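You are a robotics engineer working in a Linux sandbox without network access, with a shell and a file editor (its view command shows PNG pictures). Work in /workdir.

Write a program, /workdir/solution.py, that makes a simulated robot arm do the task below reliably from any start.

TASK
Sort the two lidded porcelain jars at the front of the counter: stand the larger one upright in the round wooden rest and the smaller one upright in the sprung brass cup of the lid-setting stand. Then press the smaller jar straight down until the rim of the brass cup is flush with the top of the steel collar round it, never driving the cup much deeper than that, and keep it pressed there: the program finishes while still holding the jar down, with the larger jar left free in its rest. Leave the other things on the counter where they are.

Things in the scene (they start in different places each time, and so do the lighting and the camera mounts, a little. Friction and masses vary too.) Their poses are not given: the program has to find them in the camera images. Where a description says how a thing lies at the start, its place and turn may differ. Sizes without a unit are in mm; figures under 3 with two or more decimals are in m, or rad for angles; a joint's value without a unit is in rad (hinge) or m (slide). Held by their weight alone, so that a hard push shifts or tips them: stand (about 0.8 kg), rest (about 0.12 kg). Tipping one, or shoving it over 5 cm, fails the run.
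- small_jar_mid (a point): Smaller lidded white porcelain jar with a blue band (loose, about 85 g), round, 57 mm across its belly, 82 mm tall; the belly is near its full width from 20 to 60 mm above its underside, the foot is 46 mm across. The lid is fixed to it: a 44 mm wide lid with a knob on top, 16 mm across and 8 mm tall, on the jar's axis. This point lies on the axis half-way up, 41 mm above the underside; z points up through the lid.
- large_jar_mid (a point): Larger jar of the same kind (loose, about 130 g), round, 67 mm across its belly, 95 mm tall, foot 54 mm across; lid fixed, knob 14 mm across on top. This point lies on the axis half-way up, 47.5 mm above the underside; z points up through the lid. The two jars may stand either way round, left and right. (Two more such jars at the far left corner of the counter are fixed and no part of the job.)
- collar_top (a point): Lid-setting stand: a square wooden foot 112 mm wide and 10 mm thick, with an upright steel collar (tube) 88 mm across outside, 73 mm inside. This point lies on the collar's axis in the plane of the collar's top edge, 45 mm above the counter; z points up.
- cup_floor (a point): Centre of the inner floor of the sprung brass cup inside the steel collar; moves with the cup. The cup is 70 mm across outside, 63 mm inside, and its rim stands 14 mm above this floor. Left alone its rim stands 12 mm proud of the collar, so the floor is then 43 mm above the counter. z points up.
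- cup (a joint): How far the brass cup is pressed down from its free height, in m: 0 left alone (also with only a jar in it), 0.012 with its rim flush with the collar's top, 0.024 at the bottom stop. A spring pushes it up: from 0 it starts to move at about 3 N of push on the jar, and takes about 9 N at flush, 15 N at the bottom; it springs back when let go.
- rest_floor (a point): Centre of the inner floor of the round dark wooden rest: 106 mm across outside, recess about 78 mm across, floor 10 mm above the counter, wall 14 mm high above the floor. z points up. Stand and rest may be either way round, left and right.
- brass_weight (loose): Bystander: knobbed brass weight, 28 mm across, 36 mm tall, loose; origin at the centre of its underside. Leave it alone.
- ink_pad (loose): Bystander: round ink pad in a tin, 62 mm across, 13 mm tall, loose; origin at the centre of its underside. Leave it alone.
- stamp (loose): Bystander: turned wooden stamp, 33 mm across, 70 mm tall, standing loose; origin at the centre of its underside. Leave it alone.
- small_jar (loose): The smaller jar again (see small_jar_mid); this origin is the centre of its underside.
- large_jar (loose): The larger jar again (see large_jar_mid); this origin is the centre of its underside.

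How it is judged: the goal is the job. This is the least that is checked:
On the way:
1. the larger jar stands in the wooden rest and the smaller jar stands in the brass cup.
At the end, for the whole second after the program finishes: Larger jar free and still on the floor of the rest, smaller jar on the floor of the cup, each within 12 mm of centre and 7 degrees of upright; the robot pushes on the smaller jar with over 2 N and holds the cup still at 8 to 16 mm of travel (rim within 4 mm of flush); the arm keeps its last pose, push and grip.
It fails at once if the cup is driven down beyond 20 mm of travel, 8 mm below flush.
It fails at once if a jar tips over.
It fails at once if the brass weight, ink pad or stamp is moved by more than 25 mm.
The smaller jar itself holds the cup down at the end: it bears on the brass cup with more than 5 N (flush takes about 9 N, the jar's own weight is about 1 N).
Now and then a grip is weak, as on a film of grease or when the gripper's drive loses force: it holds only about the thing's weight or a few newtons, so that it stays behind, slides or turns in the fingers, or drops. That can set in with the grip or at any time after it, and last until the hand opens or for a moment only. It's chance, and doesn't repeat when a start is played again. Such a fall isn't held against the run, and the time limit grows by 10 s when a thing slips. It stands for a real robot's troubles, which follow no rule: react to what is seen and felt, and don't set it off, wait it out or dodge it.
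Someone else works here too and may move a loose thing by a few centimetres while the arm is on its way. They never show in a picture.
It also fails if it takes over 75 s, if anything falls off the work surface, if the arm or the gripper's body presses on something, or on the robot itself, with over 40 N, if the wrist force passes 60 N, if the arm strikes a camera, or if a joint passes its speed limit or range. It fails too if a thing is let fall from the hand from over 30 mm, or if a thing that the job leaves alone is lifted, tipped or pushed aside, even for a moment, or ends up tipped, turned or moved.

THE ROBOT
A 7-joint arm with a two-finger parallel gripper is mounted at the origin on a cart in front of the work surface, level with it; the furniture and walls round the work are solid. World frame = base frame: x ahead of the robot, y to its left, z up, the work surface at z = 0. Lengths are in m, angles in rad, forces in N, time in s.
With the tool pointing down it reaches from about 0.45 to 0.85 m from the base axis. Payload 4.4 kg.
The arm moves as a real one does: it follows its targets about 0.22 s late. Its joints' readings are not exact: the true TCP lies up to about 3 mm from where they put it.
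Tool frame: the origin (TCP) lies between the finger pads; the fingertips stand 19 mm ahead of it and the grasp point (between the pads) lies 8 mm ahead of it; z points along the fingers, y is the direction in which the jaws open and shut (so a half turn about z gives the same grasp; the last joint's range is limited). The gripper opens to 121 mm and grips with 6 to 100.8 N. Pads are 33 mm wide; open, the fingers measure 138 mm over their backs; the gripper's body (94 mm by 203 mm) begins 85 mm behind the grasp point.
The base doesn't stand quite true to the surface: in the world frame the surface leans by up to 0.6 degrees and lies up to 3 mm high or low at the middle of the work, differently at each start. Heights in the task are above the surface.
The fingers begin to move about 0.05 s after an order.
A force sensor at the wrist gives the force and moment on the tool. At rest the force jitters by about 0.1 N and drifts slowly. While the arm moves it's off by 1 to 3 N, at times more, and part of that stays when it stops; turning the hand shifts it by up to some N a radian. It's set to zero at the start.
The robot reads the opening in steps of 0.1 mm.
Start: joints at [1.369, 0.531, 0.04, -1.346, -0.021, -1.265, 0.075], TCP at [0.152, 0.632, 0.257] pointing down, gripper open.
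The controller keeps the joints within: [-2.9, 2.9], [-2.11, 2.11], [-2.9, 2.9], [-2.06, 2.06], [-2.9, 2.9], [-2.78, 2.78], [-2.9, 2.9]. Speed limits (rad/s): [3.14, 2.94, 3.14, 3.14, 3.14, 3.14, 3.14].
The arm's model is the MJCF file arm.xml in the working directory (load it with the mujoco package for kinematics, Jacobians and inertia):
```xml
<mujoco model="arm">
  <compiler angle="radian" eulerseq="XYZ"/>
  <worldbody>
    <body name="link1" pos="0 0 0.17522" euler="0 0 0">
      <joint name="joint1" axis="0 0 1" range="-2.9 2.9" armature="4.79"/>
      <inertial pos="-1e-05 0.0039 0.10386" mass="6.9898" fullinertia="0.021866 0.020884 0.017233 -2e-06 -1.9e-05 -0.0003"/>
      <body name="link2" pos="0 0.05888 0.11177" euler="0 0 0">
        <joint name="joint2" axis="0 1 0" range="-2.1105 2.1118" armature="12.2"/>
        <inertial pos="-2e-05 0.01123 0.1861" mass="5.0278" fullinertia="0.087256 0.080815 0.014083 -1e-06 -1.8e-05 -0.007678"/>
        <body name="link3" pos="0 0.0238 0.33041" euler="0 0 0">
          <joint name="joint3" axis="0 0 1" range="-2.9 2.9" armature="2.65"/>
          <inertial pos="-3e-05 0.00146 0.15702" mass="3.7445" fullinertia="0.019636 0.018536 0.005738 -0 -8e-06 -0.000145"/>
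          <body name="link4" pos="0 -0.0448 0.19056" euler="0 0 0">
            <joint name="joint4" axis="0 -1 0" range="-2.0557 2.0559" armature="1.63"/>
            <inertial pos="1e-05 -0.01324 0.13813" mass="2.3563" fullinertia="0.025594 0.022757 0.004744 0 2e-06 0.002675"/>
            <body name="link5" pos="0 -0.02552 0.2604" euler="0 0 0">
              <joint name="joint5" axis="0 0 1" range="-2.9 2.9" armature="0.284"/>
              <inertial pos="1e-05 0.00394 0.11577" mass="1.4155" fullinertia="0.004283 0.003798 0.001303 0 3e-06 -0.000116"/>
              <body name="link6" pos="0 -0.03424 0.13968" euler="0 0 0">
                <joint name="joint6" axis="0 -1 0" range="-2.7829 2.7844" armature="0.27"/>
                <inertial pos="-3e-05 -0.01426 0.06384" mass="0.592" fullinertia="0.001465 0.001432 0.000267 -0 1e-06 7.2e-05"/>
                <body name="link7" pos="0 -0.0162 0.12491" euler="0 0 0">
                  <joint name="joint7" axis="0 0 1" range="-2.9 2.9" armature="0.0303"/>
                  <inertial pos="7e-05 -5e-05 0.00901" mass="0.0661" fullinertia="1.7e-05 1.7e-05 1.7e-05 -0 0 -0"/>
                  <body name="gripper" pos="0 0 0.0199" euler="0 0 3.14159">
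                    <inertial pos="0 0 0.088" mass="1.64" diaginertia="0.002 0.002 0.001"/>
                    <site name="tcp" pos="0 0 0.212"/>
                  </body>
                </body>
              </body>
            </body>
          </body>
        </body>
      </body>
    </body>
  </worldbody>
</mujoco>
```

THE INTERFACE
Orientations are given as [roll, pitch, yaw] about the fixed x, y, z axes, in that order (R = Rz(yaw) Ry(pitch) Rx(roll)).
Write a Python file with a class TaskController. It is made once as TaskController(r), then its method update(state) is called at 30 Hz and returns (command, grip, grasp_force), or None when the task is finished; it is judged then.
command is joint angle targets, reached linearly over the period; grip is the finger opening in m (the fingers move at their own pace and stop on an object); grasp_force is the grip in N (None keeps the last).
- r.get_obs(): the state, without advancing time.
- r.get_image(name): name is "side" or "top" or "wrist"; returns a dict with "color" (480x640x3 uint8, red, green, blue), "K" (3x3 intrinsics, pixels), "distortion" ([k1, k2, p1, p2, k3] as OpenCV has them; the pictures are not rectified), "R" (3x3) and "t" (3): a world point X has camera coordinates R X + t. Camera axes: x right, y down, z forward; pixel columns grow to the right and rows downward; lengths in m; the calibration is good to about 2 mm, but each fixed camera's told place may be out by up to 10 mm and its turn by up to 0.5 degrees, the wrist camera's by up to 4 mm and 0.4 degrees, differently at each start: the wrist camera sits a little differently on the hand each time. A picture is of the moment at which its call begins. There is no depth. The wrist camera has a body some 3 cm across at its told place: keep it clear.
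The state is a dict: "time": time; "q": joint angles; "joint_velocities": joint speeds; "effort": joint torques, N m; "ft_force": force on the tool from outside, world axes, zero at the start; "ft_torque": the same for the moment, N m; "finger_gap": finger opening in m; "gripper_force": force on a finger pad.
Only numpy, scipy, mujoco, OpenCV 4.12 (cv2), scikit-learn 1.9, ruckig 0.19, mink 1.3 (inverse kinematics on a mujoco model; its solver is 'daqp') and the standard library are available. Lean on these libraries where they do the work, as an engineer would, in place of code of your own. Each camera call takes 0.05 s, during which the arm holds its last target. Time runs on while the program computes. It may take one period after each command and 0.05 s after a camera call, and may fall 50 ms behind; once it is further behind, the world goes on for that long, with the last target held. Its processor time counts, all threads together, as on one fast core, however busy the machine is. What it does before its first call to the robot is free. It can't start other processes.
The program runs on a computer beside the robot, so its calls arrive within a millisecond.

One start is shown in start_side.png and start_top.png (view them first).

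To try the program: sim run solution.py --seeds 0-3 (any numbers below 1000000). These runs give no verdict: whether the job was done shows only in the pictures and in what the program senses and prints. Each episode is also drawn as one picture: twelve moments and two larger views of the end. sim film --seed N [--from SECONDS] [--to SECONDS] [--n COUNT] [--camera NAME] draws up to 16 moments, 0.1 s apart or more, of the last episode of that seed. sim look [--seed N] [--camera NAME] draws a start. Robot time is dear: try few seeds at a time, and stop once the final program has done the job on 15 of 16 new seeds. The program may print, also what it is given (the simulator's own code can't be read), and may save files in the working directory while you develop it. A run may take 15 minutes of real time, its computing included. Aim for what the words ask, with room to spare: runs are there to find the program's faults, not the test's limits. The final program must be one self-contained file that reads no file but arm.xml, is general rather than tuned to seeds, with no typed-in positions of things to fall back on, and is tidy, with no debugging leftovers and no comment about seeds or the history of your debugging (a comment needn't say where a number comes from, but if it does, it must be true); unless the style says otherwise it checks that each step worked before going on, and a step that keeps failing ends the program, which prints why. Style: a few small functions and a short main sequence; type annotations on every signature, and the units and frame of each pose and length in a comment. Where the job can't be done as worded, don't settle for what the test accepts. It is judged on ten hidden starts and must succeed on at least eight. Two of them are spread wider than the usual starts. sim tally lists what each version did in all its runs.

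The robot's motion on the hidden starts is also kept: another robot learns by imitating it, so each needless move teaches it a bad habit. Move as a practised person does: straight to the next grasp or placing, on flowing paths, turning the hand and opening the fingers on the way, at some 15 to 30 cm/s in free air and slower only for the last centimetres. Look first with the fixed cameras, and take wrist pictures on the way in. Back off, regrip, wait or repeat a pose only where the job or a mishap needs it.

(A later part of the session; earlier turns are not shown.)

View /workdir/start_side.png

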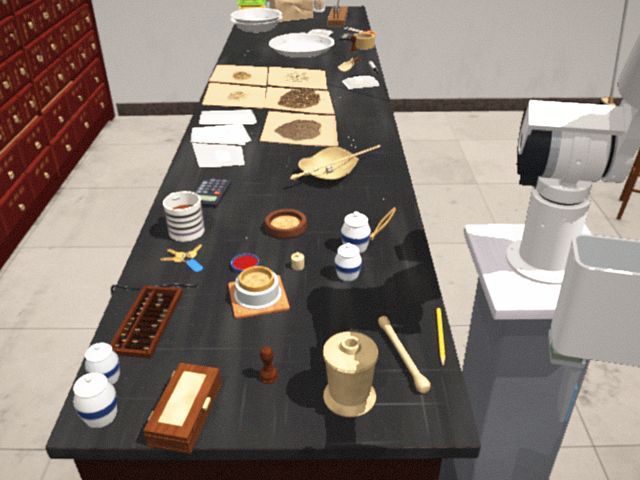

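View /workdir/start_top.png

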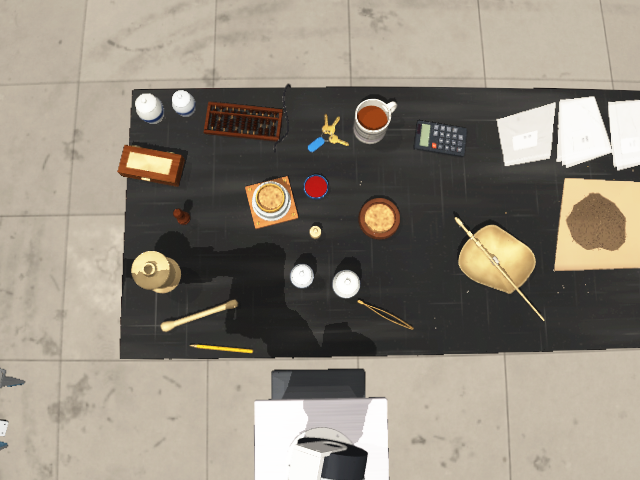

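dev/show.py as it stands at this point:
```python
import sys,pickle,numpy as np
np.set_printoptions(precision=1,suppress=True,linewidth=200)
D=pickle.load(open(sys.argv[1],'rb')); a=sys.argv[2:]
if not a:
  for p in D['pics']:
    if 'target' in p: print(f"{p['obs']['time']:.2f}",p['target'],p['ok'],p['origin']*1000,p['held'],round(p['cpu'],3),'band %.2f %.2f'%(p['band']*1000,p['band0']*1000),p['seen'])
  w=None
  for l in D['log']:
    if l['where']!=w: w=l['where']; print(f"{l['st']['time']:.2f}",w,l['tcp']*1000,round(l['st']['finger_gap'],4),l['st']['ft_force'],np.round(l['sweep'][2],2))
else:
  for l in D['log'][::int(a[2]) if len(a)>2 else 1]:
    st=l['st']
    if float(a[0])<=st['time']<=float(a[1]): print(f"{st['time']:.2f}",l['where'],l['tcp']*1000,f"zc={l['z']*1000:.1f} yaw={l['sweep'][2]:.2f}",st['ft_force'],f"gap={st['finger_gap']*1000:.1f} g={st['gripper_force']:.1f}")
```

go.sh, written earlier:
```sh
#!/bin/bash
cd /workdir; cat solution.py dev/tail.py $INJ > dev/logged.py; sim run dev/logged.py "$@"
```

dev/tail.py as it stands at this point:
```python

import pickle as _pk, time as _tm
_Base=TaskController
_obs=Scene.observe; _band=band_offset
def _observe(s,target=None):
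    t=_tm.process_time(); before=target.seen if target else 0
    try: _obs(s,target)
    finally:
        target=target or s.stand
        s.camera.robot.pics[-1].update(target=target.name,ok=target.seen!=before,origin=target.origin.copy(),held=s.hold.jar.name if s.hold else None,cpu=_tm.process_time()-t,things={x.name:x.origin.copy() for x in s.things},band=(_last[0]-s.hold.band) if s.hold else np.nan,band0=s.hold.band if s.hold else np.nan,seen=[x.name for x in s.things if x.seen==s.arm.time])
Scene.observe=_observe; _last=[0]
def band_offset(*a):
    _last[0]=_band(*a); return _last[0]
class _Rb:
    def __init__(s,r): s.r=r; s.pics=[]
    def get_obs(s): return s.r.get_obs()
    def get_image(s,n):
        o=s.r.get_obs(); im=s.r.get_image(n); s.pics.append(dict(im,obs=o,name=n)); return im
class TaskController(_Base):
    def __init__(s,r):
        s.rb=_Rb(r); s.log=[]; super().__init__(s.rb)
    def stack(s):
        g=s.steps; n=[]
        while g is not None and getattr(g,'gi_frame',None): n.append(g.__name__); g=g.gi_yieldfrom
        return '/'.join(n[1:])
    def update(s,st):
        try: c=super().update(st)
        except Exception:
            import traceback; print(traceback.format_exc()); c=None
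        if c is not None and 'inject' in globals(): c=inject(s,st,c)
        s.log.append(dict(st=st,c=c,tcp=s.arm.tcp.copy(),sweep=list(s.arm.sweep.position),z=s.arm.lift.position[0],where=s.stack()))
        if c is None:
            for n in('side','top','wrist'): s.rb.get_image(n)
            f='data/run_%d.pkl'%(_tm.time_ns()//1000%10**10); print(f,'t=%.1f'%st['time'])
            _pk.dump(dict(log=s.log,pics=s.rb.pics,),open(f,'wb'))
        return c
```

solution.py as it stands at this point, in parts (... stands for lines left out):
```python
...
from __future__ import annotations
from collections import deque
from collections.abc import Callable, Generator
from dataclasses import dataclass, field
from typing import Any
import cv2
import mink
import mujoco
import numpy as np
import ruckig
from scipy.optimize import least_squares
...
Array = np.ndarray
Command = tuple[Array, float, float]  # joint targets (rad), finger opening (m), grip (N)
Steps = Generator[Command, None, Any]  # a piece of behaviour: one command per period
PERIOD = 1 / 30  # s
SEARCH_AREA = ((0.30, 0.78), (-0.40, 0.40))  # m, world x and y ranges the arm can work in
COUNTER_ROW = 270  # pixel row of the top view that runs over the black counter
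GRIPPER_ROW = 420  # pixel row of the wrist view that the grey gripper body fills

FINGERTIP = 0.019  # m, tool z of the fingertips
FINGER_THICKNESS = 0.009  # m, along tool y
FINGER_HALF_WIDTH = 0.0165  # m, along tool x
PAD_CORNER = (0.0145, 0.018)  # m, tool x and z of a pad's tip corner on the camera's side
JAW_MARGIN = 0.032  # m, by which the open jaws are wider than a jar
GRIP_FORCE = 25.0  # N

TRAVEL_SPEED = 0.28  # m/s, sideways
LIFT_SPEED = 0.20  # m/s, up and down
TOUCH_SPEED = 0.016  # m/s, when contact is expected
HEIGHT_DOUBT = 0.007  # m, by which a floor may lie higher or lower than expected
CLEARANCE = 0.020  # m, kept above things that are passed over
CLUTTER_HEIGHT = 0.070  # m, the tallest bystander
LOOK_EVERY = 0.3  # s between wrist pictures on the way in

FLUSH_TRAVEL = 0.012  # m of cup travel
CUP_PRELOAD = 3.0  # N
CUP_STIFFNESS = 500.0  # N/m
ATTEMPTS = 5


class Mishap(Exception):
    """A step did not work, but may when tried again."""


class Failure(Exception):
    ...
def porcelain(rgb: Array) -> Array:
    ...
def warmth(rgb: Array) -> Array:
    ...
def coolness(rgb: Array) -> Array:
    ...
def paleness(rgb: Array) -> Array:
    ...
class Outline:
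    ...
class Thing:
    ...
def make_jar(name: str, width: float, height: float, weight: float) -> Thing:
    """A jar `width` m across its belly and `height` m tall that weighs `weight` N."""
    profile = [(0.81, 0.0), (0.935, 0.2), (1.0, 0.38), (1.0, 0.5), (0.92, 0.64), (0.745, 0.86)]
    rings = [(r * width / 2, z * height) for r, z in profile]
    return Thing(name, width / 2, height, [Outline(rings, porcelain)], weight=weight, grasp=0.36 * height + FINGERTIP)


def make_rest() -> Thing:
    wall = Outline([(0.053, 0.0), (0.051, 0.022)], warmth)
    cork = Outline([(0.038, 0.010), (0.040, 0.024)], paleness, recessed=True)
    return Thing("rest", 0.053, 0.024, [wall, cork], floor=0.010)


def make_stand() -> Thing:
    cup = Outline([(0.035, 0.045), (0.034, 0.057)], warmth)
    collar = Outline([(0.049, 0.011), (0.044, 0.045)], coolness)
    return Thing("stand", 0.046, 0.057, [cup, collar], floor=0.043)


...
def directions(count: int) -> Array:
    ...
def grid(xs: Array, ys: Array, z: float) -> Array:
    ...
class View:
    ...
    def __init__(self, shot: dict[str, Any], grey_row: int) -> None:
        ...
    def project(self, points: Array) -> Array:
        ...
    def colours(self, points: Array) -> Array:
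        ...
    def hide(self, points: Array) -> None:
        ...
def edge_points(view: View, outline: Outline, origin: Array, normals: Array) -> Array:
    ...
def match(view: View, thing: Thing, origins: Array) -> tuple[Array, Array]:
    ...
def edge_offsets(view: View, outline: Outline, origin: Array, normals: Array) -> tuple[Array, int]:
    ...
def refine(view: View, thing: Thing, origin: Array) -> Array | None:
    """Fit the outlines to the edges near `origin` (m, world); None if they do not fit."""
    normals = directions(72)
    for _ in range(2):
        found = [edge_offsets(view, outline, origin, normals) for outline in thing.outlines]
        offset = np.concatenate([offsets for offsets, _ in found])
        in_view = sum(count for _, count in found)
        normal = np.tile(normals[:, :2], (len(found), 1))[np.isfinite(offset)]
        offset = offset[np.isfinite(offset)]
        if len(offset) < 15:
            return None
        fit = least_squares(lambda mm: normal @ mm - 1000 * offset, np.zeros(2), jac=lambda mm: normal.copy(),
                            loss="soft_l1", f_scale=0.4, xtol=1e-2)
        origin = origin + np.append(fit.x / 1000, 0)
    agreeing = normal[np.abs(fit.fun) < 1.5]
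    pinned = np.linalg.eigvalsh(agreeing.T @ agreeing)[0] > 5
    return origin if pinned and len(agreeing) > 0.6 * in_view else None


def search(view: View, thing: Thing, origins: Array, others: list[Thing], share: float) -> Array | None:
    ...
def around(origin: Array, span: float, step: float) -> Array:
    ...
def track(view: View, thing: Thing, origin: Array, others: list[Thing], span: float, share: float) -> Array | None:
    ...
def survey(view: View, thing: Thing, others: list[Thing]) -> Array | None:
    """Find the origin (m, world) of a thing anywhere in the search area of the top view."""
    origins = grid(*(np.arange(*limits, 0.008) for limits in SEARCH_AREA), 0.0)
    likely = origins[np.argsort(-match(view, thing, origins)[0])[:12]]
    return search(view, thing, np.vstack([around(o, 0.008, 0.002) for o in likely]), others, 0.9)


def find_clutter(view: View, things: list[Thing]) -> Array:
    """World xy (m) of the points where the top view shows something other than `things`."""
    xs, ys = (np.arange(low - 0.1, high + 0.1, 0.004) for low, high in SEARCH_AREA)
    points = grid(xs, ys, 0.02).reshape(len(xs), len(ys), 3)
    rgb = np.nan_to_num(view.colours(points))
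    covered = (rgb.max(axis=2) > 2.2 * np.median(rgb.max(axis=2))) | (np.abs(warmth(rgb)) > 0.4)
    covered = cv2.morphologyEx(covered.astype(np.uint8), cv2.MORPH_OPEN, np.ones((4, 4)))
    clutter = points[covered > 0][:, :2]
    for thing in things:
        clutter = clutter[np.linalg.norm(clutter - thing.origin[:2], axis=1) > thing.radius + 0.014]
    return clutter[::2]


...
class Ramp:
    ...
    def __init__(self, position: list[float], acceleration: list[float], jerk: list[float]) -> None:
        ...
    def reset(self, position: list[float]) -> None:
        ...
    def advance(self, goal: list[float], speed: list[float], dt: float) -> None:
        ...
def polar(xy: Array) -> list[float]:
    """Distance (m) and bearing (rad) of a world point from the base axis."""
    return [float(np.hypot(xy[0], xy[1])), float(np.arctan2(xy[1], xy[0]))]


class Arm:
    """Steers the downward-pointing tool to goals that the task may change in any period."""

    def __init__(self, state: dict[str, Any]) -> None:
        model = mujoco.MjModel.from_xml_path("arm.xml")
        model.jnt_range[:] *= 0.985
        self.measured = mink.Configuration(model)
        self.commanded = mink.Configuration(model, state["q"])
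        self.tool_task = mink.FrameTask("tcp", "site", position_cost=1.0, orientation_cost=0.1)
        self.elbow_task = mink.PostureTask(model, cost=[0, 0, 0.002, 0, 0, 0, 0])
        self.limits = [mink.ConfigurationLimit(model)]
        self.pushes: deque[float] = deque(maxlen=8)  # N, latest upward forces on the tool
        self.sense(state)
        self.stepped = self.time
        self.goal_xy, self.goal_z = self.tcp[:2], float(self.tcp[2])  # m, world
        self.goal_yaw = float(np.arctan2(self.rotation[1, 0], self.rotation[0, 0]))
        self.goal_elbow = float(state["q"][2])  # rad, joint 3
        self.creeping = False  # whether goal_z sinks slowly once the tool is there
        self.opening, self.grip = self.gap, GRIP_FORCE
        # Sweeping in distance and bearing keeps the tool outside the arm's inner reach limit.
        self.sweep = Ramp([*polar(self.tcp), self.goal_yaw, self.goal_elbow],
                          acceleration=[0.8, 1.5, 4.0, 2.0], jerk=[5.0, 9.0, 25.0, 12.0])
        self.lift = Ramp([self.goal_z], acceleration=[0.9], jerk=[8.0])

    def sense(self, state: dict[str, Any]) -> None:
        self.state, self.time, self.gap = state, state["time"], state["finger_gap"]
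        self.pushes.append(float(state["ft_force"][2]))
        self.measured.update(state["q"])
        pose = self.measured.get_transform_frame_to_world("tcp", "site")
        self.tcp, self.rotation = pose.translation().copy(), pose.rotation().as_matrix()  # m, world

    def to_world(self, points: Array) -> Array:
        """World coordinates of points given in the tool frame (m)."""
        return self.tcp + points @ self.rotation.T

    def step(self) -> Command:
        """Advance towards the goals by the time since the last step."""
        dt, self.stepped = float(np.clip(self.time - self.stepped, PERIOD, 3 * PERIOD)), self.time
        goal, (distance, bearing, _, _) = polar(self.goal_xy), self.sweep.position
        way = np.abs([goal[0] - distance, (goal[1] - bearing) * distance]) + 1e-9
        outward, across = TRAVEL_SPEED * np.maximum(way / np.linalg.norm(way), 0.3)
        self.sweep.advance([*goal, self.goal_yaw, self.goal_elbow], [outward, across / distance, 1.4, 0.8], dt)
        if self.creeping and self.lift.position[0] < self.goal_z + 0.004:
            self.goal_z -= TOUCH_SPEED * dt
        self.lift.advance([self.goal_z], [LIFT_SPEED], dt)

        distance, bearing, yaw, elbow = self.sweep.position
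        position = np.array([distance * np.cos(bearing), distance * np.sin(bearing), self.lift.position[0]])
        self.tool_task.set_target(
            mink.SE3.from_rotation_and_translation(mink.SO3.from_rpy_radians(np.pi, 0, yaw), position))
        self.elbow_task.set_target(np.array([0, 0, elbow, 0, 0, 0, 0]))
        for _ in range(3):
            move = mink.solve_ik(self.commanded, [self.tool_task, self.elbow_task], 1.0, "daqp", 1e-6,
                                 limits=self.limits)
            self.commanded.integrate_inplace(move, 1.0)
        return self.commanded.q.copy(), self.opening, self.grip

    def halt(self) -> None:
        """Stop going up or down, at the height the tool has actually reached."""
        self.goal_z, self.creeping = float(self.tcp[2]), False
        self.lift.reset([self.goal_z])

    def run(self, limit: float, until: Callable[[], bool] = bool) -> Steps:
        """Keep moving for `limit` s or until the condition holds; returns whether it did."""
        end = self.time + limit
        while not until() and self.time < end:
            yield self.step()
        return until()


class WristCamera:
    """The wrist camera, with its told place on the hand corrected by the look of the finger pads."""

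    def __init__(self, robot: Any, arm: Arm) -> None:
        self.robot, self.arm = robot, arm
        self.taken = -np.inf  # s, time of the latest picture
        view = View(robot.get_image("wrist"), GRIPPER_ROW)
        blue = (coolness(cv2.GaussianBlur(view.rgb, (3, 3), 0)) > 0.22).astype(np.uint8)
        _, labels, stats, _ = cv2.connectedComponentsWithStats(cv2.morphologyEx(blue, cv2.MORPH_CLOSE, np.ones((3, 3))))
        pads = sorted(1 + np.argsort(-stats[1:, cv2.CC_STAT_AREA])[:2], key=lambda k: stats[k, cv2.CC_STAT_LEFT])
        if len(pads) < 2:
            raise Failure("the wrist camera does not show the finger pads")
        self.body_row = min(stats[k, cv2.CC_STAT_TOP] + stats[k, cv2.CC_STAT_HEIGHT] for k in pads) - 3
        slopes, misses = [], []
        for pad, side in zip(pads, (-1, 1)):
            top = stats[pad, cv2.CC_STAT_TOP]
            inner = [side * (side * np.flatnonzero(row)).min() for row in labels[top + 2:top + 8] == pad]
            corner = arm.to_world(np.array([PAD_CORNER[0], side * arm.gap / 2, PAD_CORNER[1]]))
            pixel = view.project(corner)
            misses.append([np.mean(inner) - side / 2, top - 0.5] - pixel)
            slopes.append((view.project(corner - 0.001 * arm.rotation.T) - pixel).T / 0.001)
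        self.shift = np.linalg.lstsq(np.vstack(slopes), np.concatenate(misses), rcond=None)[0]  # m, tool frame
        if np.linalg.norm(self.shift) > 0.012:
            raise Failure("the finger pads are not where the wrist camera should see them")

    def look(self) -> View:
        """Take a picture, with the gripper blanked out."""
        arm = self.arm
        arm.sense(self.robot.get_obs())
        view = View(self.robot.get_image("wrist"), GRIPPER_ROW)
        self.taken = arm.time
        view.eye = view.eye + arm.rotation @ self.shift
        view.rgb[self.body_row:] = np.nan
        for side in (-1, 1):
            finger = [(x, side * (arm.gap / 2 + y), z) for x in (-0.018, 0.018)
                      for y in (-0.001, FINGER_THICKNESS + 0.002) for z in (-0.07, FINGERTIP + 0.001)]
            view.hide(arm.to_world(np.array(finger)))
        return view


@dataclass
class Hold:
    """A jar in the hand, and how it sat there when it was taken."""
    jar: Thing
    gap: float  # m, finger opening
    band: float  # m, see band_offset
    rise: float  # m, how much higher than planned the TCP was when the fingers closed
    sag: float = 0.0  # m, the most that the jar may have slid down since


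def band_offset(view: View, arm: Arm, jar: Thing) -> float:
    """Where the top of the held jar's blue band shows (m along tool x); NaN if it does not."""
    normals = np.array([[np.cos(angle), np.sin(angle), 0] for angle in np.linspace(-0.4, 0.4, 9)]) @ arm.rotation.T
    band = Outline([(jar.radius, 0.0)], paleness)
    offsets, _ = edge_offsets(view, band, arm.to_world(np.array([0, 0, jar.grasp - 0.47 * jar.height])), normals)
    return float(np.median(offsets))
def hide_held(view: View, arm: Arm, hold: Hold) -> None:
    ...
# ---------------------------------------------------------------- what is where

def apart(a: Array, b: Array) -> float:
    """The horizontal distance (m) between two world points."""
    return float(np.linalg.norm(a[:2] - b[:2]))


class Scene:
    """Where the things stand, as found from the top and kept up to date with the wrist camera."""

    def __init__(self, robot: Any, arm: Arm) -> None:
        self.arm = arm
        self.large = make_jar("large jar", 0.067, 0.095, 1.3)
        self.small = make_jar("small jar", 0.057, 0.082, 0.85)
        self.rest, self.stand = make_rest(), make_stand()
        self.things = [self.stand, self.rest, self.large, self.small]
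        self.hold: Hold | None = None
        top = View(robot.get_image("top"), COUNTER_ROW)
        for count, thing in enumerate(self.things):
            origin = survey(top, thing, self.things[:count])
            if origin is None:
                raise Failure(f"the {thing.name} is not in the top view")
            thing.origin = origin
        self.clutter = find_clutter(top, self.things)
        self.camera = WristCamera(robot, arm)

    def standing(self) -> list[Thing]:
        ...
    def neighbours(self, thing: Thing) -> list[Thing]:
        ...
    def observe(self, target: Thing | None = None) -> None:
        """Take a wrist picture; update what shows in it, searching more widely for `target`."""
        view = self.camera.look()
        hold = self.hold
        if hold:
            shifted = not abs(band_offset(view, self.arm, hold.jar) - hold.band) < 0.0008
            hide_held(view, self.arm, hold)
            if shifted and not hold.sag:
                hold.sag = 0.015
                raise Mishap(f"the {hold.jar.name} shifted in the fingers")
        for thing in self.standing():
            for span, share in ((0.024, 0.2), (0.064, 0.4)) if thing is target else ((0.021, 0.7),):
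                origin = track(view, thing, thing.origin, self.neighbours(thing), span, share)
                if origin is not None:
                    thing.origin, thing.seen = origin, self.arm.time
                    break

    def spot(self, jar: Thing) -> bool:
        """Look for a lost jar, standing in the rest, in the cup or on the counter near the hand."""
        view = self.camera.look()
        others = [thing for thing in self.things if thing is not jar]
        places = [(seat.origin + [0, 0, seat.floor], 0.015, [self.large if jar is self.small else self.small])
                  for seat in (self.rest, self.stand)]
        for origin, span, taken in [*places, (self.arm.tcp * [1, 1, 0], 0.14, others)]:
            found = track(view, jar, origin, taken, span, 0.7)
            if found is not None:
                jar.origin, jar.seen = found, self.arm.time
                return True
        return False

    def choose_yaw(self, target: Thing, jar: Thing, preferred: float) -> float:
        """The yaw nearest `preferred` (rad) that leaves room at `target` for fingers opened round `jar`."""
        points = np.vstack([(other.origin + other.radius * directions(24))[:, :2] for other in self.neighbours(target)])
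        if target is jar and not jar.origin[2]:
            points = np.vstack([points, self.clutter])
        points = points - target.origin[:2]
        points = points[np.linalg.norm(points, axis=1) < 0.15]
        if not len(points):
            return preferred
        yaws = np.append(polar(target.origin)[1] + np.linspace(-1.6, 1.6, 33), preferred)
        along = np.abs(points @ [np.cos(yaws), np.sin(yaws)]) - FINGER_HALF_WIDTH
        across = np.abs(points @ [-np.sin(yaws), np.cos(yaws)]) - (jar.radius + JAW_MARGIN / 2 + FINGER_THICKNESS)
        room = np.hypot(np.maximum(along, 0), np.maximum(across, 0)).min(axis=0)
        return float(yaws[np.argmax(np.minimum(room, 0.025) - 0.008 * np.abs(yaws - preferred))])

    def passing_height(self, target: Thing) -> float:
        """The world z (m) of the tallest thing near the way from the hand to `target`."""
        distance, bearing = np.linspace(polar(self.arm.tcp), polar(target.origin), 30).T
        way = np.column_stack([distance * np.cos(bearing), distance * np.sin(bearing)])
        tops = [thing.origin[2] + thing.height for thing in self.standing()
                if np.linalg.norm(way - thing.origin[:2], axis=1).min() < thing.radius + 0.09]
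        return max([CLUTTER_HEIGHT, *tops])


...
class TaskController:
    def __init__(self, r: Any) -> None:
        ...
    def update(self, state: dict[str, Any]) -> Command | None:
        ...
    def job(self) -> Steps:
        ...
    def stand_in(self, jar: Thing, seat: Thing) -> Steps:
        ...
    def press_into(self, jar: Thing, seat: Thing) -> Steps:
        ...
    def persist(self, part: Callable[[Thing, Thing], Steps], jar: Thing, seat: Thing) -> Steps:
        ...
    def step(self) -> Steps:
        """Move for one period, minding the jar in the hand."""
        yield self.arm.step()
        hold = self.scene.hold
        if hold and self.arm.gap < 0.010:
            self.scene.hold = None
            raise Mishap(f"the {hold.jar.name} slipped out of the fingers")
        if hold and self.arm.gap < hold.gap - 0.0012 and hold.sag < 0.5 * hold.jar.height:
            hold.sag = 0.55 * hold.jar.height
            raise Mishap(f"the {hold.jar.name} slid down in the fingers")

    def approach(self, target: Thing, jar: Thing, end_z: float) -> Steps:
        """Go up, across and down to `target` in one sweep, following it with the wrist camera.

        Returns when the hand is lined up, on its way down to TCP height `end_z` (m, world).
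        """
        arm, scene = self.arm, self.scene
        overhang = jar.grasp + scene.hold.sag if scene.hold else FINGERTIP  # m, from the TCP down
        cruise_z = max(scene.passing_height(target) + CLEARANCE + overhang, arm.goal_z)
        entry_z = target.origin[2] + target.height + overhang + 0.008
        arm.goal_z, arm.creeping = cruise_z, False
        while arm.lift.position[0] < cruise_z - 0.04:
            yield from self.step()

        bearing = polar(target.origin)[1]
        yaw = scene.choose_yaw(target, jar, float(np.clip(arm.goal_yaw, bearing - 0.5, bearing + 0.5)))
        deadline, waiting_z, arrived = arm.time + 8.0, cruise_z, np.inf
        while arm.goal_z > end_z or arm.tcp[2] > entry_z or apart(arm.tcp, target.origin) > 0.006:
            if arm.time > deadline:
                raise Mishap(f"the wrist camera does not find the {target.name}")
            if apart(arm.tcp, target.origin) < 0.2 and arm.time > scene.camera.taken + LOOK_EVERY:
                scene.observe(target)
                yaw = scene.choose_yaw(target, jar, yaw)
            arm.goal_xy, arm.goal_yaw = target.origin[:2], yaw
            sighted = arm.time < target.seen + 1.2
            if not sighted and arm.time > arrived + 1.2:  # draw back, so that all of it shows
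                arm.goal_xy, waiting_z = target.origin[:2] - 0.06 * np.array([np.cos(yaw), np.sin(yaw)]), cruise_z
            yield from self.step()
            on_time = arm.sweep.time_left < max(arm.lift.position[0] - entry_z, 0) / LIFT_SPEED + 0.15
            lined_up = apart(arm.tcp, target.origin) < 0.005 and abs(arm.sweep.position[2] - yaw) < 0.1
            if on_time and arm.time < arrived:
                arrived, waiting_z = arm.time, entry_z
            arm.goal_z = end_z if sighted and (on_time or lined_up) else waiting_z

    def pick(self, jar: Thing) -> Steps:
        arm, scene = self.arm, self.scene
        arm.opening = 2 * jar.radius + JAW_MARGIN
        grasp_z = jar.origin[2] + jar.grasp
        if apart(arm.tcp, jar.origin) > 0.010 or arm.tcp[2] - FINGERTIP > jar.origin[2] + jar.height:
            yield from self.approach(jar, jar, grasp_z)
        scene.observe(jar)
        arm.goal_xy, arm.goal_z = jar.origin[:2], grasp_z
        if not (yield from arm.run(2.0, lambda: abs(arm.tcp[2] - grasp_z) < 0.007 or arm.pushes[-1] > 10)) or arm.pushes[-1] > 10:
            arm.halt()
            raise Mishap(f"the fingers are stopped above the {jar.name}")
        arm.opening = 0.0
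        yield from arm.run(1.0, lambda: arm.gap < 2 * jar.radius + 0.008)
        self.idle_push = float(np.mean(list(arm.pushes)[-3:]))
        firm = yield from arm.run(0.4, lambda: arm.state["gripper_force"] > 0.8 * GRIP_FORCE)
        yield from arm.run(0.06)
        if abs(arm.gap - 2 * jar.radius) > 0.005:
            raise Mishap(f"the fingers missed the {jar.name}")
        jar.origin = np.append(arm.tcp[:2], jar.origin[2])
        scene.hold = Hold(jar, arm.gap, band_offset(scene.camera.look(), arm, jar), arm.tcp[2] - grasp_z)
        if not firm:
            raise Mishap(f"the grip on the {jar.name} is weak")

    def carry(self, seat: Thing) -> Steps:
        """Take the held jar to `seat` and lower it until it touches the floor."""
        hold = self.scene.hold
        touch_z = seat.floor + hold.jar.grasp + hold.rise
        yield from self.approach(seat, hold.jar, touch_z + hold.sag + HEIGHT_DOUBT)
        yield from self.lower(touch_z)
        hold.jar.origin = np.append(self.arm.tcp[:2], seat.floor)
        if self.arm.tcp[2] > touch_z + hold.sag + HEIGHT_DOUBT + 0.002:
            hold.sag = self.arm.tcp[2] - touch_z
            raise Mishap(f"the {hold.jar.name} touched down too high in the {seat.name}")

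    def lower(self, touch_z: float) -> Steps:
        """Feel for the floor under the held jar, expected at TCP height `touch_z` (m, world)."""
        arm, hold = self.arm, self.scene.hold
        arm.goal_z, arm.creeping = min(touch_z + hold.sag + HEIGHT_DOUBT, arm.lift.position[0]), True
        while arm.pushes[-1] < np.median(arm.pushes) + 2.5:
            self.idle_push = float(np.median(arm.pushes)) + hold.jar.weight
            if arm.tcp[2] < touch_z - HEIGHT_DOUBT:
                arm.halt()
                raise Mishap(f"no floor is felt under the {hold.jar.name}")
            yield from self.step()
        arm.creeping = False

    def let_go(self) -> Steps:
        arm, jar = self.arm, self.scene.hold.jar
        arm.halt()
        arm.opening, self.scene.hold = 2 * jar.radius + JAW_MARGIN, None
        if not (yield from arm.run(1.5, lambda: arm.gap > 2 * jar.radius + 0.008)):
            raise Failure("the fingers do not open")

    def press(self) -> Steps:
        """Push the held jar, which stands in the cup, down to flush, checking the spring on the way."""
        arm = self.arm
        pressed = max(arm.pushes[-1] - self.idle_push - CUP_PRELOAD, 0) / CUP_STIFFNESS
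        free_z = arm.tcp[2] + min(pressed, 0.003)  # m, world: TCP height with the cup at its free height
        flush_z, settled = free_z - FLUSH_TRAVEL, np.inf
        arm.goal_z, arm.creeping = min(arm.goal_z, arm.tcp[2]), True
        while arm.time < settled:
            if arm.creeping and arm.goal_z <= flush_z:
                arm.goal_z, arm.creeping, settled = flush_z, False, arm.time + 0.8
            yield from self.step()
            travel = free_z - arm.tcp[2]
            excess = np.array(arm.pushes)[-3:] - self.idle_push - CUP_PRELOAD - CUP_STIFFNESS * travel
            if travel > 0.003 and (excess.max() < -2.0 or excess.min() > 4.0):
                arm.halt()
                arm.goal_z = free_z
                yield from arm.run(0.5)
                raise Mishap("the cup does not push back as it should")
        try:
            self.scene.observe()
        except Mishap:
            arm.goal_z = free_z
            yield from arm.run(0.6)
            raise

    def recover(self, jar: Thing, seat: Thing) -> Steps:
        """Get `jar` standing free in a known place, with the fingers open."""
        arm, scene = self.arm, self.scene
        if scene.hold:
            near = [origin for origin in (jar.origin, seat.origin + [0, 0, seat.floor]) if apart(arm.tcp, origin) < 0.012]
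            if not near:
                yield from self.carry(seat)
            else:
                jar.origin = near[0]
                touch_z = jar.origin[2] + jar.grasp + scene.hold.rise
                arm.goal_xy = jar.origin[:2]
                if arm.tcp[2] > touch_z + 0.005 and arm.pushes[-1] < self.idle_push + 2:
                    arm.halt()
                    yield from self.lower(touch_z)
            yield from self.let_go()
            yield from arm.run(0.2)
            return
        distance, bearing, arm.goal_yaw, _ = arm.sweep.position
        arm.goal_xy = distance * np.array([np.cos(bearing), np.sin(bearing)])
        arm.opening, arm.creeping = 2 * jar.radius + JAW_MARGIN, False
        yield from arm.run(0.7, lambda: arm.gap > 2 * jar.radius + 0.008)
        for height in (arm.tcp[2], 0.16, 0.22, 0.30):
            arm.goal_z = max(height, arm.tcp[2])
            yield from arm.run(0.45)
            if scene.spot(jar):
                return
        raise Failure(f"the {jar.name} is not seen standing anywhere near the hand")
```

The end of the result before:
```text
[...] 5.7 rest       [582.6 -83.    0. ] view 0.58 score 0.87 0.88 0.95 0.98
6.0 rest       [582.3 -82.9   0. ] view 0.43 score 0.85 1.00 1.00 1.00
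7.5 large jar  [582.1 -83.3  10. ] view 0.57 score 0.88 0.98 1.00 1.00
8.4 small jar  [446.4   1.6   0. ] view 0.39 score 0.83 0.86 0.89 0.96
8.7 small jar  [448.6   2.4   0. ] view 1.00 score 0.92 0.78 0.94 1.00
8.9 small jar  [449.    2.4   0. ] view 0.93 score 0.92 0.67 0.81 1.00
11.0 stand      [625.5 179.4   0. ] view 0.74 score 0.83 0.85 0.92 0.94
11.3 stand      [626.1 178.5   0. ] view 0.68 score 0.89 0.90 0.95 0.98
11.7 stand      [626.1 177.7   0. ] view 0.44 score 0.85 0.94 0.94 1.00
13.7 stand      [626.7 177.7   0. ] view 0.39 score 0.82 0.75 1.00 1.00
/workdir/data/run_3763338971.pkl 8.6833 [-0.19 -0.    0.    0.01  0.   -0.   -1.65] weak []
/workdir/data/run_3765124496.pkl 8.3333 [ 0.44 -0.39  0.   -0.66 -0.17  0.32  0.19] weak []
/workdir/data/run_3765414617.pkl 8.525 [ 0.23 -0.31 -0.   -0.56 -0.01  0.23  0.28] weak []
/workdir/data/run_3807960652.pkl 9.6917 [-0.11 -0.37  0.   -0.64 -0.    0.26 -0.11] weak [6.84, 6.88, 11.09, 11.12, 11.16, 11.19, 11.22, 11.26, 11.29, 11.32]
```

```bash
cd /workdir; mv data/run_3807960652.pkl old/tipped.pkl; python dev/fit.py 3 | grep -v '^ \?\['; python - <<'E'
import pickle,glob,cv2,numpy as np
D=pickle.load(open(sorted(glob.glob('/workdir/data/cap_*'))[3],'rb'))
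cv2.imwrite('/workdir/pics/z.png',np.hstack([cv2.resize(D['side']['color'][300:440,290:430],None,fx=5,fy=5),cv2.resize(D['top']['color'][200:340,90:230],None,fx=5,fy=5)])[...,::-1])
E
python dev/show.py old/tipped.pkl 6.7 7.1
```

View /workdir/pics/z.png

```text
rest 13 0.21 [[[52.9, 0.0], [50.4, 22.0]], [[37.7, 10.0], [42.0, 24.0]]] [397. 225. 553.  90.]
small jar 8 0.13 [[[23.0, 0.0], [26.8, 16.4], [28.7, 31.2], [29.3, 41.0], [26.5, 52.5], [21.5, 70.5]]] [  0.  54.  92. 247.  24.  66.]
stand 17 0.23 [[[35.8, 45.0], [33.8, 57.0]], [[49.6, 11.0], [43.7, 45.0]]] [575. 270. 597. 194.]
large jar 1 0.23 [[[27.1, 0.0], [31.3, 19.0], [35.9, 36.1], [33.3, 47.5], [31.0, 60.8], [25.0, 81.7]]] [ 0.  0. 38.  0.  0.  0.]
6.71 persist/stand_in/carry/approach/step [ 588.5 -100.4  155.4] zc=155.2 yaw=0.13 [-0.1 -2.  -1.7] gap=65.4 g=25.0
6.74 persist/stand_in/carry/approach/step [591.9 -91.8 155.4] zc=155.2 yaw=0.13 [-1.  -2.7 -1.1] gap=65.4 g=25.0
6.78 persist/stand_in/carry/approach/step [595.1 -83.1 155.4] zc=155.2 yaw=0.13 [-0.  -2.7 -1.1] gap=65.4 g=25.0
6.81 persist/stand_in/carry/approach/step [598.2 -74.4 155.4] zc=155.2 yaw=0.13 [-0.2 -2.4 -1. ] gap=65.4 g=25.0
6.84 persist/stand_in/carry/approach/step [601.1 -65.6 155.5] zc=155.2 yaw=0.13 [ 0.1 -2.4 -1.3] gap=65.6 g=20.0
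6.88 persist/stand_in/carry/approach/step [604.  -56.8 155.5] zc=155.2 yaw=0.13 [ 0.2 -2.4 -1. ] gap=65.6 g=13.6
6.91 persist/stand_in/carry/approach/step [606.7 -47.9 155.5] zc=155.2 yaw=0.13 [-0.1 -1.9 -1.2] gap=65.3 g=25.0
6.94 persist/stand_in/carry/approach/step [609.2 -39.  155.5] zc=155.2 yaw=0.13 [-0.4 -2.5 -1. ] gap=65.3 g=25.0
6.97 persist/stand_in/carry/approach/step [611.6 -30.  155.5] zc=155.2 yaw=0.13 [-0.5 -2.  -0.1] gap=65.3 g=25.0
7.01 persist/stand_in/carry/approach/step [613.9 -21.  155.5] zc=155.2 yaw=0.13 [-0.  -1.7 -1.4] gap=65.3 g=25.0
7.04 persist/stand_in/carry/approach/step [616.  -12.  155.5] zc=155.2 yaw=0.13 [-0.6 -1.4 -0.6] gap=65.3 g=25.0
7.08 persist/stand_in/carry/approach/step [618.   -2.9 155.5] zc=155.2 yaw=0.13 [-0.2 -1.7 -1. ] gap=65.3 g=25.0
```

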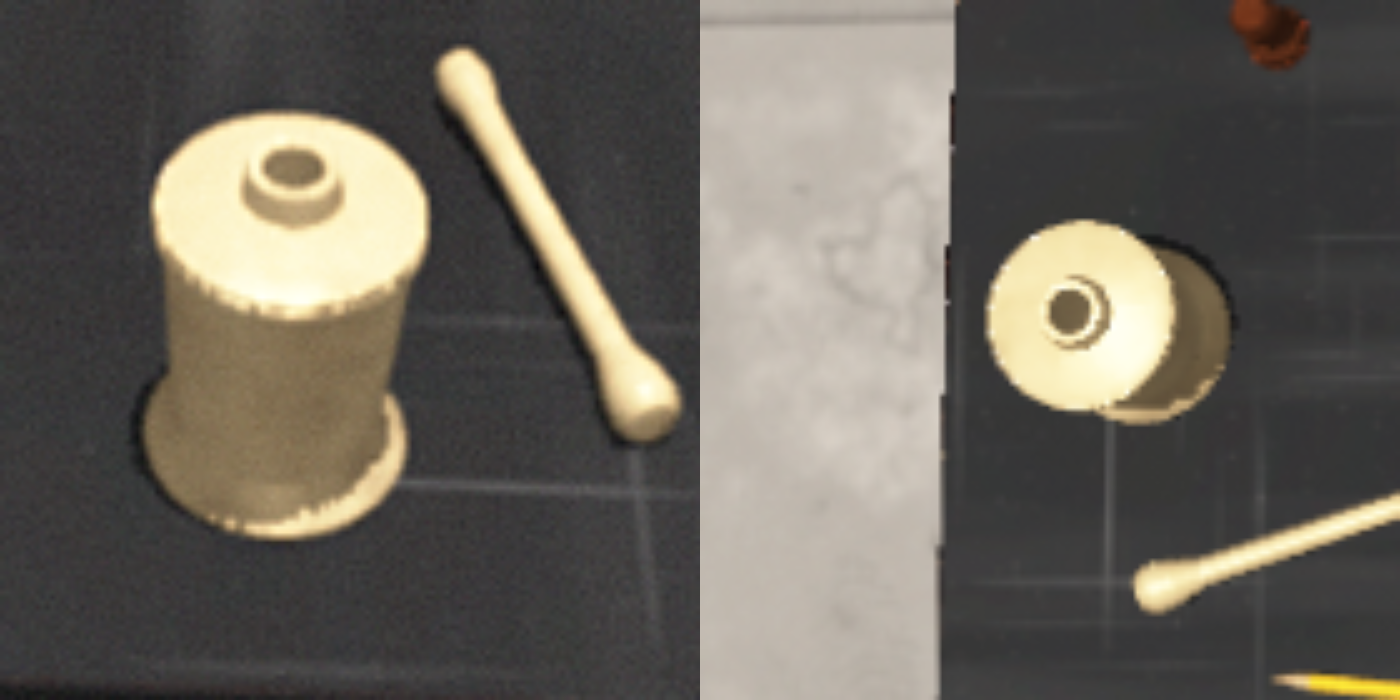

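```bash
cd /workdir; python - <<'E'
import pickle,glob,cv2,numpy as np
D=pickle.load(open(sorted(glob.glob('/workdir/data/cap_*'))[3],'rb'))
def tri(a,b):
    P=[];x=[]
    for n,uv in(('side',a),('top',b)):
        s=D[n];P.append(np.c_[s['R'],s['t']]);x.append(cv2.undistortPoints(np.array([[uv]],float),s['K'],s['distortion'])[0].T)
    X=cv2.triangulatePoints(*P,*x);return (X[:3]/X[3]).ravel().round(3)
print(tri((290+293/5,300+168/5),(90+368/5,200+312/5)),tri((290+291/5,300+215/5),(90+380/5,200+316/5)))
E
```

```text
[0.453 0.378 0.121] [0.453 0.379 0.101]
```

```bash
cd /workdir; python - <<'E'
s=open('solution.py').read()
def rep(a,b):
    global s
    assert s.count(a)==1,a
    s=s.replace(a,b)
def between(a,b,new):
    global s
    i=s.index(a); j=s.index(b,i) if b else len(s)
    s=s[:i]+new+s[j:]
rep("(1.0, 0.38), (1.0, 0.5)","(1.0, 0.38), (1.01, 0.5)")
rep("[(0.053, 0.0), (0.051, 0.022)]","[(0.053, 0.0), (0.0505, 0.022)]")
rep("(0.040, 0.024)","(0.0415, 0.024)")
rep("[(0.035, 0.045), (0.034, 0.057)]","[(0.0355, 0.045), (0.034, 0.057)]")
rep("[(0.049, 0.011),","[(0.0495, 0.011),")
rep("    return origin if pinned and len(agreeing) > 0.6 * in_view else None",
"""    needed = 0.65 if thing.floor else 0.85  # a tilted or lying jar fits part of the outline too
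    return origin if pinned and len(agreeing) > needed * in_view else None""")
between("def find_clutter","# ------",'''def find_clutter(view: View, things: list[Thing]) -> tuple[Array, Array]:
    """World xy (m) of what the top view shows besides `things`: all of it, and the bulky cores."""
    xs, ys = (np.arange(low - 0.1, high + 0.1, 0.004) for low, high in SEARCH_AREA)
    points = grid(xs, ys, 0.02).reshape(len(xs), len(ys), 3)
    rgb = np.nan_to_num(view.colours(points))
    covered = (rgb.max(axis=2) > 2.2 * np.median(rgb.max(axis=2))) | (np.abs(warmth(rgb)) > 0.4)
    for thing in things:
        covered &= np.linalg.norm((points - thing.origin)[..., :2], axis=2) > thing.radius + 0.014
    covered = cv2.morphologyEx(covered.astype(np.uint8), cv2.MORPH_OPEN, np.ones((4, 4)))
    bulky = cv2.erode(covered, cv2.getStructuringElement(cv2.MORPH_ELLIPSE, (19, 19)))
    return points[covered > 0][::2, :2], points[bulky > 0][::2, :2]


''')
rep("self.clutter = find_clutter","self.clutter, self.bulky = find_clutter")
rep("PAD_CORNER =","BODY_HALF_SIZE = (0.047, 0.102)  # m, gripper body along tool x and y\nPAD_CORNER =")
rep("class Scene:",'''def room(points: Array, centre: Array, half_size: tuple[float, float], yaws: Array) -> Array:
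    """For each yaw, the gap (m) from a rectangle at `centre` to the nearest of `points` (m, world xy)."""
    points = points - centre[:2]
    points = points[np.linalg.norm(points, axis=1) < 0.15]
    along = np.abs(points @ [np.cos(yaws), np.sin(yaws)]) - half_size[0]
    across = np.abs(points @ [-np.sin(yaws), np.cos(yaws)]) - half_size[1]
    return np.hypot(np.maximum(along, 0), np.maximum(across, 0)).min(axis=0, initial=1.0)


class Scene:''')
between("    def choose_yaw","    def passing_height",'''    def choose_yaw(self, target: Thing, jar: Thing, preferred: float) -> float:
        """The yaw nearest `preferred` (rad) that leaves room at `target` for a hand opened round `jar`."""
        obstacles = [(other.origin + other.radius * directions(24))[:, :2] for other in self.neighbours(target)]
        if target is jar and jar.origin[2] == 0:  # only then do the fingers go down among the clutter
            obstacles.append(self.clutter)
        yaws = np.append(polar(target.origin)[1] + np.linspace(-1.6, 1.6, 33), preferred)
        fingers = (FINGER_HALF_WIDTH, jar.radius + JAW_MARGIN / 2 + FINGER_THICKNESS)
        gap = np.minimum(room(np.vstack(obstacles), target.origin, fingers, yaws),
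                         room(self.bulky, target.origin, BODY_HALF_SIZE, yaws))
        return float(yaws[np.argmax(np.minimum(gap, 0.025) - 0.008 * np.abs(yaws - preferred))])

''')
rep("span, 0.7)\n","span, 0.5)\n")
rep("""    sag: float = 0.0  # m, the most that the jar may have slid down since
""","""    sag: float = 0.0  # m, the most that the jar may have slid down since
    aloft: bool = False  # lifted and not yet set down

    def slipped(self, sag: float, how: str) -> None:
        \"\"\"Raise a mishap, unless a slip of `sag` m is already allowed for.\"\"\"
        if sag > self.sag:
            self.sag = sag
            raise Mishap(f"the {self.jar.name} {how}")
""")
rep("""            shifted = not abs(band_offset(view, self.arm, hold.jar) - hold.band) < 0.0008
            hide_held(view, self.arm, hold)
            if shifted and not hold.sag:
                hold.sag = 0.015
                raise Mishap(f"the {hold.jar.name} shifted in the fingers")
""","""            if not abs(band_offset(view, self.arm, hold.jar) - hold.band) < 0.0008:
                hold.slipped(SMALL_SLIP, "shifted in the fingers")
            hide_held(view, self.arm, hold)
""")
rep("ATTEMPTS = 5","ARM_GIVE = 0.0008  # m, by which the arm stays short of its target when pressing\nSMALL_SLIP = 0.015  # m, how far a jar can slide before the fingers close in on its shoulder\nATTEMPTS = 8")
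rep("HEIGHT_DOUBT = 0.007  # m, by which a floor may lie higher or lower than expected\n","")
rep("""        self.sense(state)
        self.stepped""","""        self.heights: deque[float] = deque(maxlen=8)  # m, latest world z of the TCP
        self.sense(state)
        self.stepped""")
rep("""pose.rotation().as_matrix()  # m, world
""","""pose.rotation().as_matrix()  # m, world
        self.heights.append(float(self.tcp[2]))
""")
between("        if hold and self.arm.gap < hold.gap - 0.0012","    def approach",'''        if hold and self.arm.gap < hold.gap - 0.002:
            hold.slipped(0.55 * hold.jar.height, "slid down in the fingers")
        if hold and self.arm.state["gripper_force"] < 0.75 * GRIP_FORCE:
            self.arm.grip = 2 * GRIP_FORCE
            hold.slipped(SMALL_SLIP, "is held too weakly")

''')
between("        if not (yield from arm.run(2.0","    def let_go",'''        yield from arm.run(2.0, lambda: abs(arm.tcp[2] - grasp_z) < 0.007 or arm.pushes[-1] > 10)
        if abs(arm.tcp[2] - grasp_z) > 0.007:
            arm.halt()
            arm.goal_z += 0.03
            raise Mishap(f"the fingers were stopped above the {jar.name}")
        arm.opening, arm.grip = 0.0, GRIP_FORCE
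        yield from arm.run(1.0, lambda: arm.gap < 2 * jar.radius + 0.008)
        self.idle_push = float(np.mean(list(arm.pushes)[-3:]))
        yield from arm.run(0.3, lambda: arm.state["gripper_force"] > 0.8 * GRIP_FORCE)
        yield from arm.run(0.06)
        if abs(arm.gap - 2 * jar.radius) > 0.005:
            raise Mishap(f"the fingers missed the {jar.name}")
        jar.origin = np.append(arm.tcp[:2], jar.origin[2])
        scene.hold = Hold(jar, arm.gap, band_offset(scene.camera.look(), arm, jar), arm.tcp[2] - grasp_z)
        if arm.state["gripper_force"] < 0.75 * GRIP_FORCE:
            raise Mishap(f"the grip on the {jar.name} is weak")
        if not abs(scene.hold.band) < 0.003:
            raise Mishap(f"the {jar.name} is not square between the fingers")

    def carry(self, seat: Thing) -> Steps:
        """Take the held jar to `seat` and lower it until it touches the floor."""
        hold = self.scene.hold
        hold.aloft = True
        touch_z = seat.floor + hold.jar.grasp + hold.rise
        doubt = 0.005 + 0.011 * apart(hold.jar.origin, seat.origin)  # m; the counter leans a little
        yield from self.approach(seat, hold.jar, touch_z + hold.sag + doubt)
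        touched = yield from self.lower(seat, touch_z + hold.sag + doubt, touch_z - doubt)
        hold.jar.origin = np.append(self.arm.tcp[:2], seat.floor)
        if not touched or self.arm.tcp[2] > touch_z + hold.sag + doubt + 0.003:
            raise Mishap(f"the floor of the {seat.name} is not felt where it should be")

    def lower(self, seat: Thing | None, high_z: float, low_z: float) -> Steps:
        """Feel for the floor of `seat` (None: the counter) between two TCP heights (m, world).

        Returns whether the held jar touched.
        """
        arm, hold = self.arm, self.scene.hold
        threshold = 2.5 if seat is self.scene.stand else 4.0  # N; the cup gives way at its preload
        arm.goal_z, arm.creeping = max(min(high_z, arm.lift.position[0]), low_z), True
        pushes, touched = list(arm.pushes), False
        while not touched and arm.tcp[2] > low_z:
            yield from self.step()
            pushes.append(arm.pushes[-1])
            carrying = float(np.median(pushes[-40:]))
            # While the arm is still turning back from a lift, its own inertia shows in the force.
            sinking = arm.tcp[2] < arm.heights[0]
            touched = pushes[-1] - carrying > (threshold if sinking else 8.0)
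            self.idle_push = carrying + hold.jar.weight
        arm.creeping, hold.aloft = False, False
        return touched

''')
rep("arm.opening, self.scene.hold = 2 * jar.radius + JAW_MARGIN, None","arm.opening, self.scene.hold = 2 * jar.radius + 0.7 * JAW_MARGIN, None")
between("    def press(self)",None,'''    def press(self) -> Steps:
        """Push the held jar, which stands in the cup, down to flush, checking the spring on the way."""
        arm = self.arm
        pressed = np.clip((arm.pushes[-1] - self.idle_push - CUP_PRELOAD) / CUP_STIFFNESS, 0, 0.004)
        free_z = arm.tcp[2] + pressed  # m, world: TCP height with the cup at its free height
        end_z, settled = free_z - FLUSH_TRAVEL - ARM_GIVE, np.inf
        arm.goal_z, arm.creeping = min(arm.goal_z, arm.tcp[2]), True
        try:
            while arm.time < settled:
                if arm.creeping and arm.goal_z <= end_z:
                    arm.goal_z, arm.creeping, settled = end_z, False, arm.time + 0.7
                yield from self.step()
                travel = free_z - arm.tcp[2]
                excess = np.array(arm.pushes)[-3:] - self.idle_push - CUP_PRELOAD - CUP_STIFFNESS * travel
                if travel > 0.003 and (excess.max() < -2.0 or excess.min() > 3.0):
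                    raise Mishap("the cup does not push back as it should")
            self.scene.observe()
        except Mishap:
            arm.goal_z, arm.creeping = free_z, False
            yield from arm.run(0.7)
            raise

    def put_down(self, seat: Thing) -> Steps:
        """Set a slipping jar down: where it came from if that is still below, otherwise in `seat`."""
        arm, hold = self.arm, self.scene.hold
        if apart(arm.goal_xy, hold.jar.origin) < 0.01 or apart(arm.commanded_xy(), hold.jar.origin) < 0.02:
            arm.goal_xy, arm.goal_yaw = hold.jar.origin[:2], arm.sweep.position[2]
            taken_z = hold.jar.origin[2] + hold.jar.grasp + hold.rise
            yield from self.lower(None, taken_z + hold.sag + 0.003, taken_z)
        else:
            yield from self.carry(seat)

    def recover(self, jar: Thing, seat: Thing) -> Steps:
        """Get `jar` standing free and still in a known place, with the fingers open."""
        arm, scene = self.arm, self.scene
        if scene.hold and scene.hold.aloft:
            yield from self.put_down(seat)
        if scene.hold:
            yield from self.let_go()
        arm.goal_xy, arm.goal_yaw = arm.commanded_xy(), arm.sweep.position[2]
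        arm.goal_z, arm.creeping = max(arm.goal_z, arm.lift.position[0]), False
        arm.opening = 2 * jar.radius + JAW_MARGIN
        last, misses = None, 0
        for _ in range(24):
            yield from arm.run(0.22)
            found = scene.spot(jar)
            if found and last is not None and apart(last, jar.origin) < 0.001:
                return
            last, misses = (jar.origin, 0) if found else (None, misses + 1)
            if misses >= 3:  # rise for a wider view
                arm.goal_z = min(arm.goal_z + 0.05, 0.30)
        raise Failure(f"the {jar.name} is not seen standing anywhere near the hand")
''')
rep("""    def halt(self)""","""    def commanded_xy(self) -> Array:
        \"\"\"The world xy (m) that the joint targets now stand for; the tool follows a little later.\"\"\"
        distance, bearing, _, _ = self.sweep.position
        return distance * np.array([np.cos(bearing), np.sin(bearing)])

    def halt(self)""")
rep("""        distance, bearing, yaw, elbow = self.sweep.position
        position = np.array([distance * np.cos(bearing), distance * np.sin(bearing), self.lift.position[0]])
""","""        _, _, yaw, elbow = self.sweep.position
        position = np.append(self.commanded_xy(), self.lift.position)
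""")
rep("if apart(arm.goal_xy, hold.jar.origin) < 0.01 or apart(arm.commanded_xy(), hold.jar.origin) < 0.02:","if apart(arm.goal_xy, hold.jar.origin) < 0.01:")
rep("where it came from if that is still below, otherwise in `seat`","where it came from if the hand has only risen, otherwise in `seat`")
open('solution.py','w').write(s)
t=open('dev/tail.py').read()
t=t.replace("print(f,'t=%.1f'%st['time'])","print(f,'t=%.1f'%st['time'],'push %.1f'%(s.arm.pushes[-1]-s.idle_push),'weak',[(round(l['st']['time'],2),round(l['st']['gripper_force'],1)) for l in s.log if l['held'] and l['st']['gripper_force']<20][:12])").replace("where=s.stack()","where=s.stack(),held=bool(s.scene.hold)")
open('dev/tail.py','w').write(t)
E
mv data/run_* old/; dev/go.sh --seeds 7-14 | grep -v drawn
```

```text
seed 7: ran (16.52 s, 0.06 s of it while the program computed)
  peaks (forces smoothed over 0.04 s; joint_speed as a share of its limit): {'wrist_N': 15.36, 'joint_speed': 0.21}
  printed:
    Done: the large jar stands in the rest and the small jar holds the cup flush.
    data/run_4060831285.pkl t=15.0 push 8.5 weak []
seed 8: ran (16.02 s)
  peaks (forces smoothed over 0.04 s; joint_speed as a share of its limit): {'wrist_N': 14.26, 'joint_speed': 0.26}; upsets: ['large_jar was moved 16 mm at 3.2 s']
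  printed:
    Done: the large jar stands in the rest and the small jar holds the cup flush.
    data/run_4087811842.pkl t=14.5 push 8.8 weak []
seed 9: ran (17.98 s, 0.05 s of it while the program computed)
  peaks (forces smoothed over 0.04 s; joint_speed as a share of its limit): {'wrist_N': 13.66, 'joint_speed': 0.33}; upsets: ['large_jar was moved 22 mm at 2.5 s']
  printed:
    12.0 s: the small jar is held too weakly.
    Done: the large jar stands in the rest and the small jar holds the cup flush.
    data/run_4097575721.pkl t=16.5 push 9.1 weak [(11.97, 18.6), (12.0, 6.7), (12.03, 4.8)]
seed 10: ran (16.48 s)
  peaks (forces smoothed over 0.04 s; joint_speed as a share of its limit): {'wrist_N': 12.07, 'joint_speed': 0.21}
  printed:
    5.0 s: the large jar is held too weakly.
    Done: the large jar stands in the rest and the small jar holds the cup flush.
    data/run_4060267287.pkl t=15.0 push 8.4 weak [(5.0, 14.7)]
seed 11: ran (17.37 s, 0.05 s of it while the program computed)
  peaks (forces smoothed over 0.04 s; joint_speed as a share of its limit): {'wrist_N': 14.14, 'joint_speed': 0.25}
  printed:
    Done: the large jar stands in the rest and the small jar holds the cup flush.
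    data/run_4119625830.pkl t=15.9 push 8.6 weak []
seed 12: ran (19.64 s, 0.11 s of it while the program computed)
  peaks (forces smoothed over 0.04 s; joint_speed as a share of its limit): {'wrist_N': 11.91, 'joint_speed': 0.17}
  printed:
    6.0 s: the large jar is held too weakly.
    13.3 s: the small jar is held too weakly.
    Done: the large jar stands in the rest and the small jar holds the cup flush.
    data/run_4115566392.pkl t=18.1 push 8.7 weak [(6.04, 11.8)]
seed 13: ran (17.76 s, 0.06 s of it while the program computed)
  peaks (forces smoothed over 0.04 s; joint_speed as a share of its limit): {'wrist_N': 12.15, 'joint_speed': 0.26}; upsets: ['large_jar was moved 32 mm at 3.4 s']
  printed:
    Done: the large jar stands in the rest and the small jar holds the cup flush.
    data/run_4138128729.pkl t=16.3 push 8.6 weak []
seed 14: ran (16.85 s)
  peaks (forces smoothed over 0.04 s; joint_speed as a share of its limit): {'wrist_N': 14.84, 'joint_speed': 0.2}
  printed:
    4.8 s: the large jar is held too weakly.
    Done: the large jar stands in the rest and the small jar holds the cup flush.
    data/run_4145406257.pkl t=15.3 push 9.0 weak []
8 run
```

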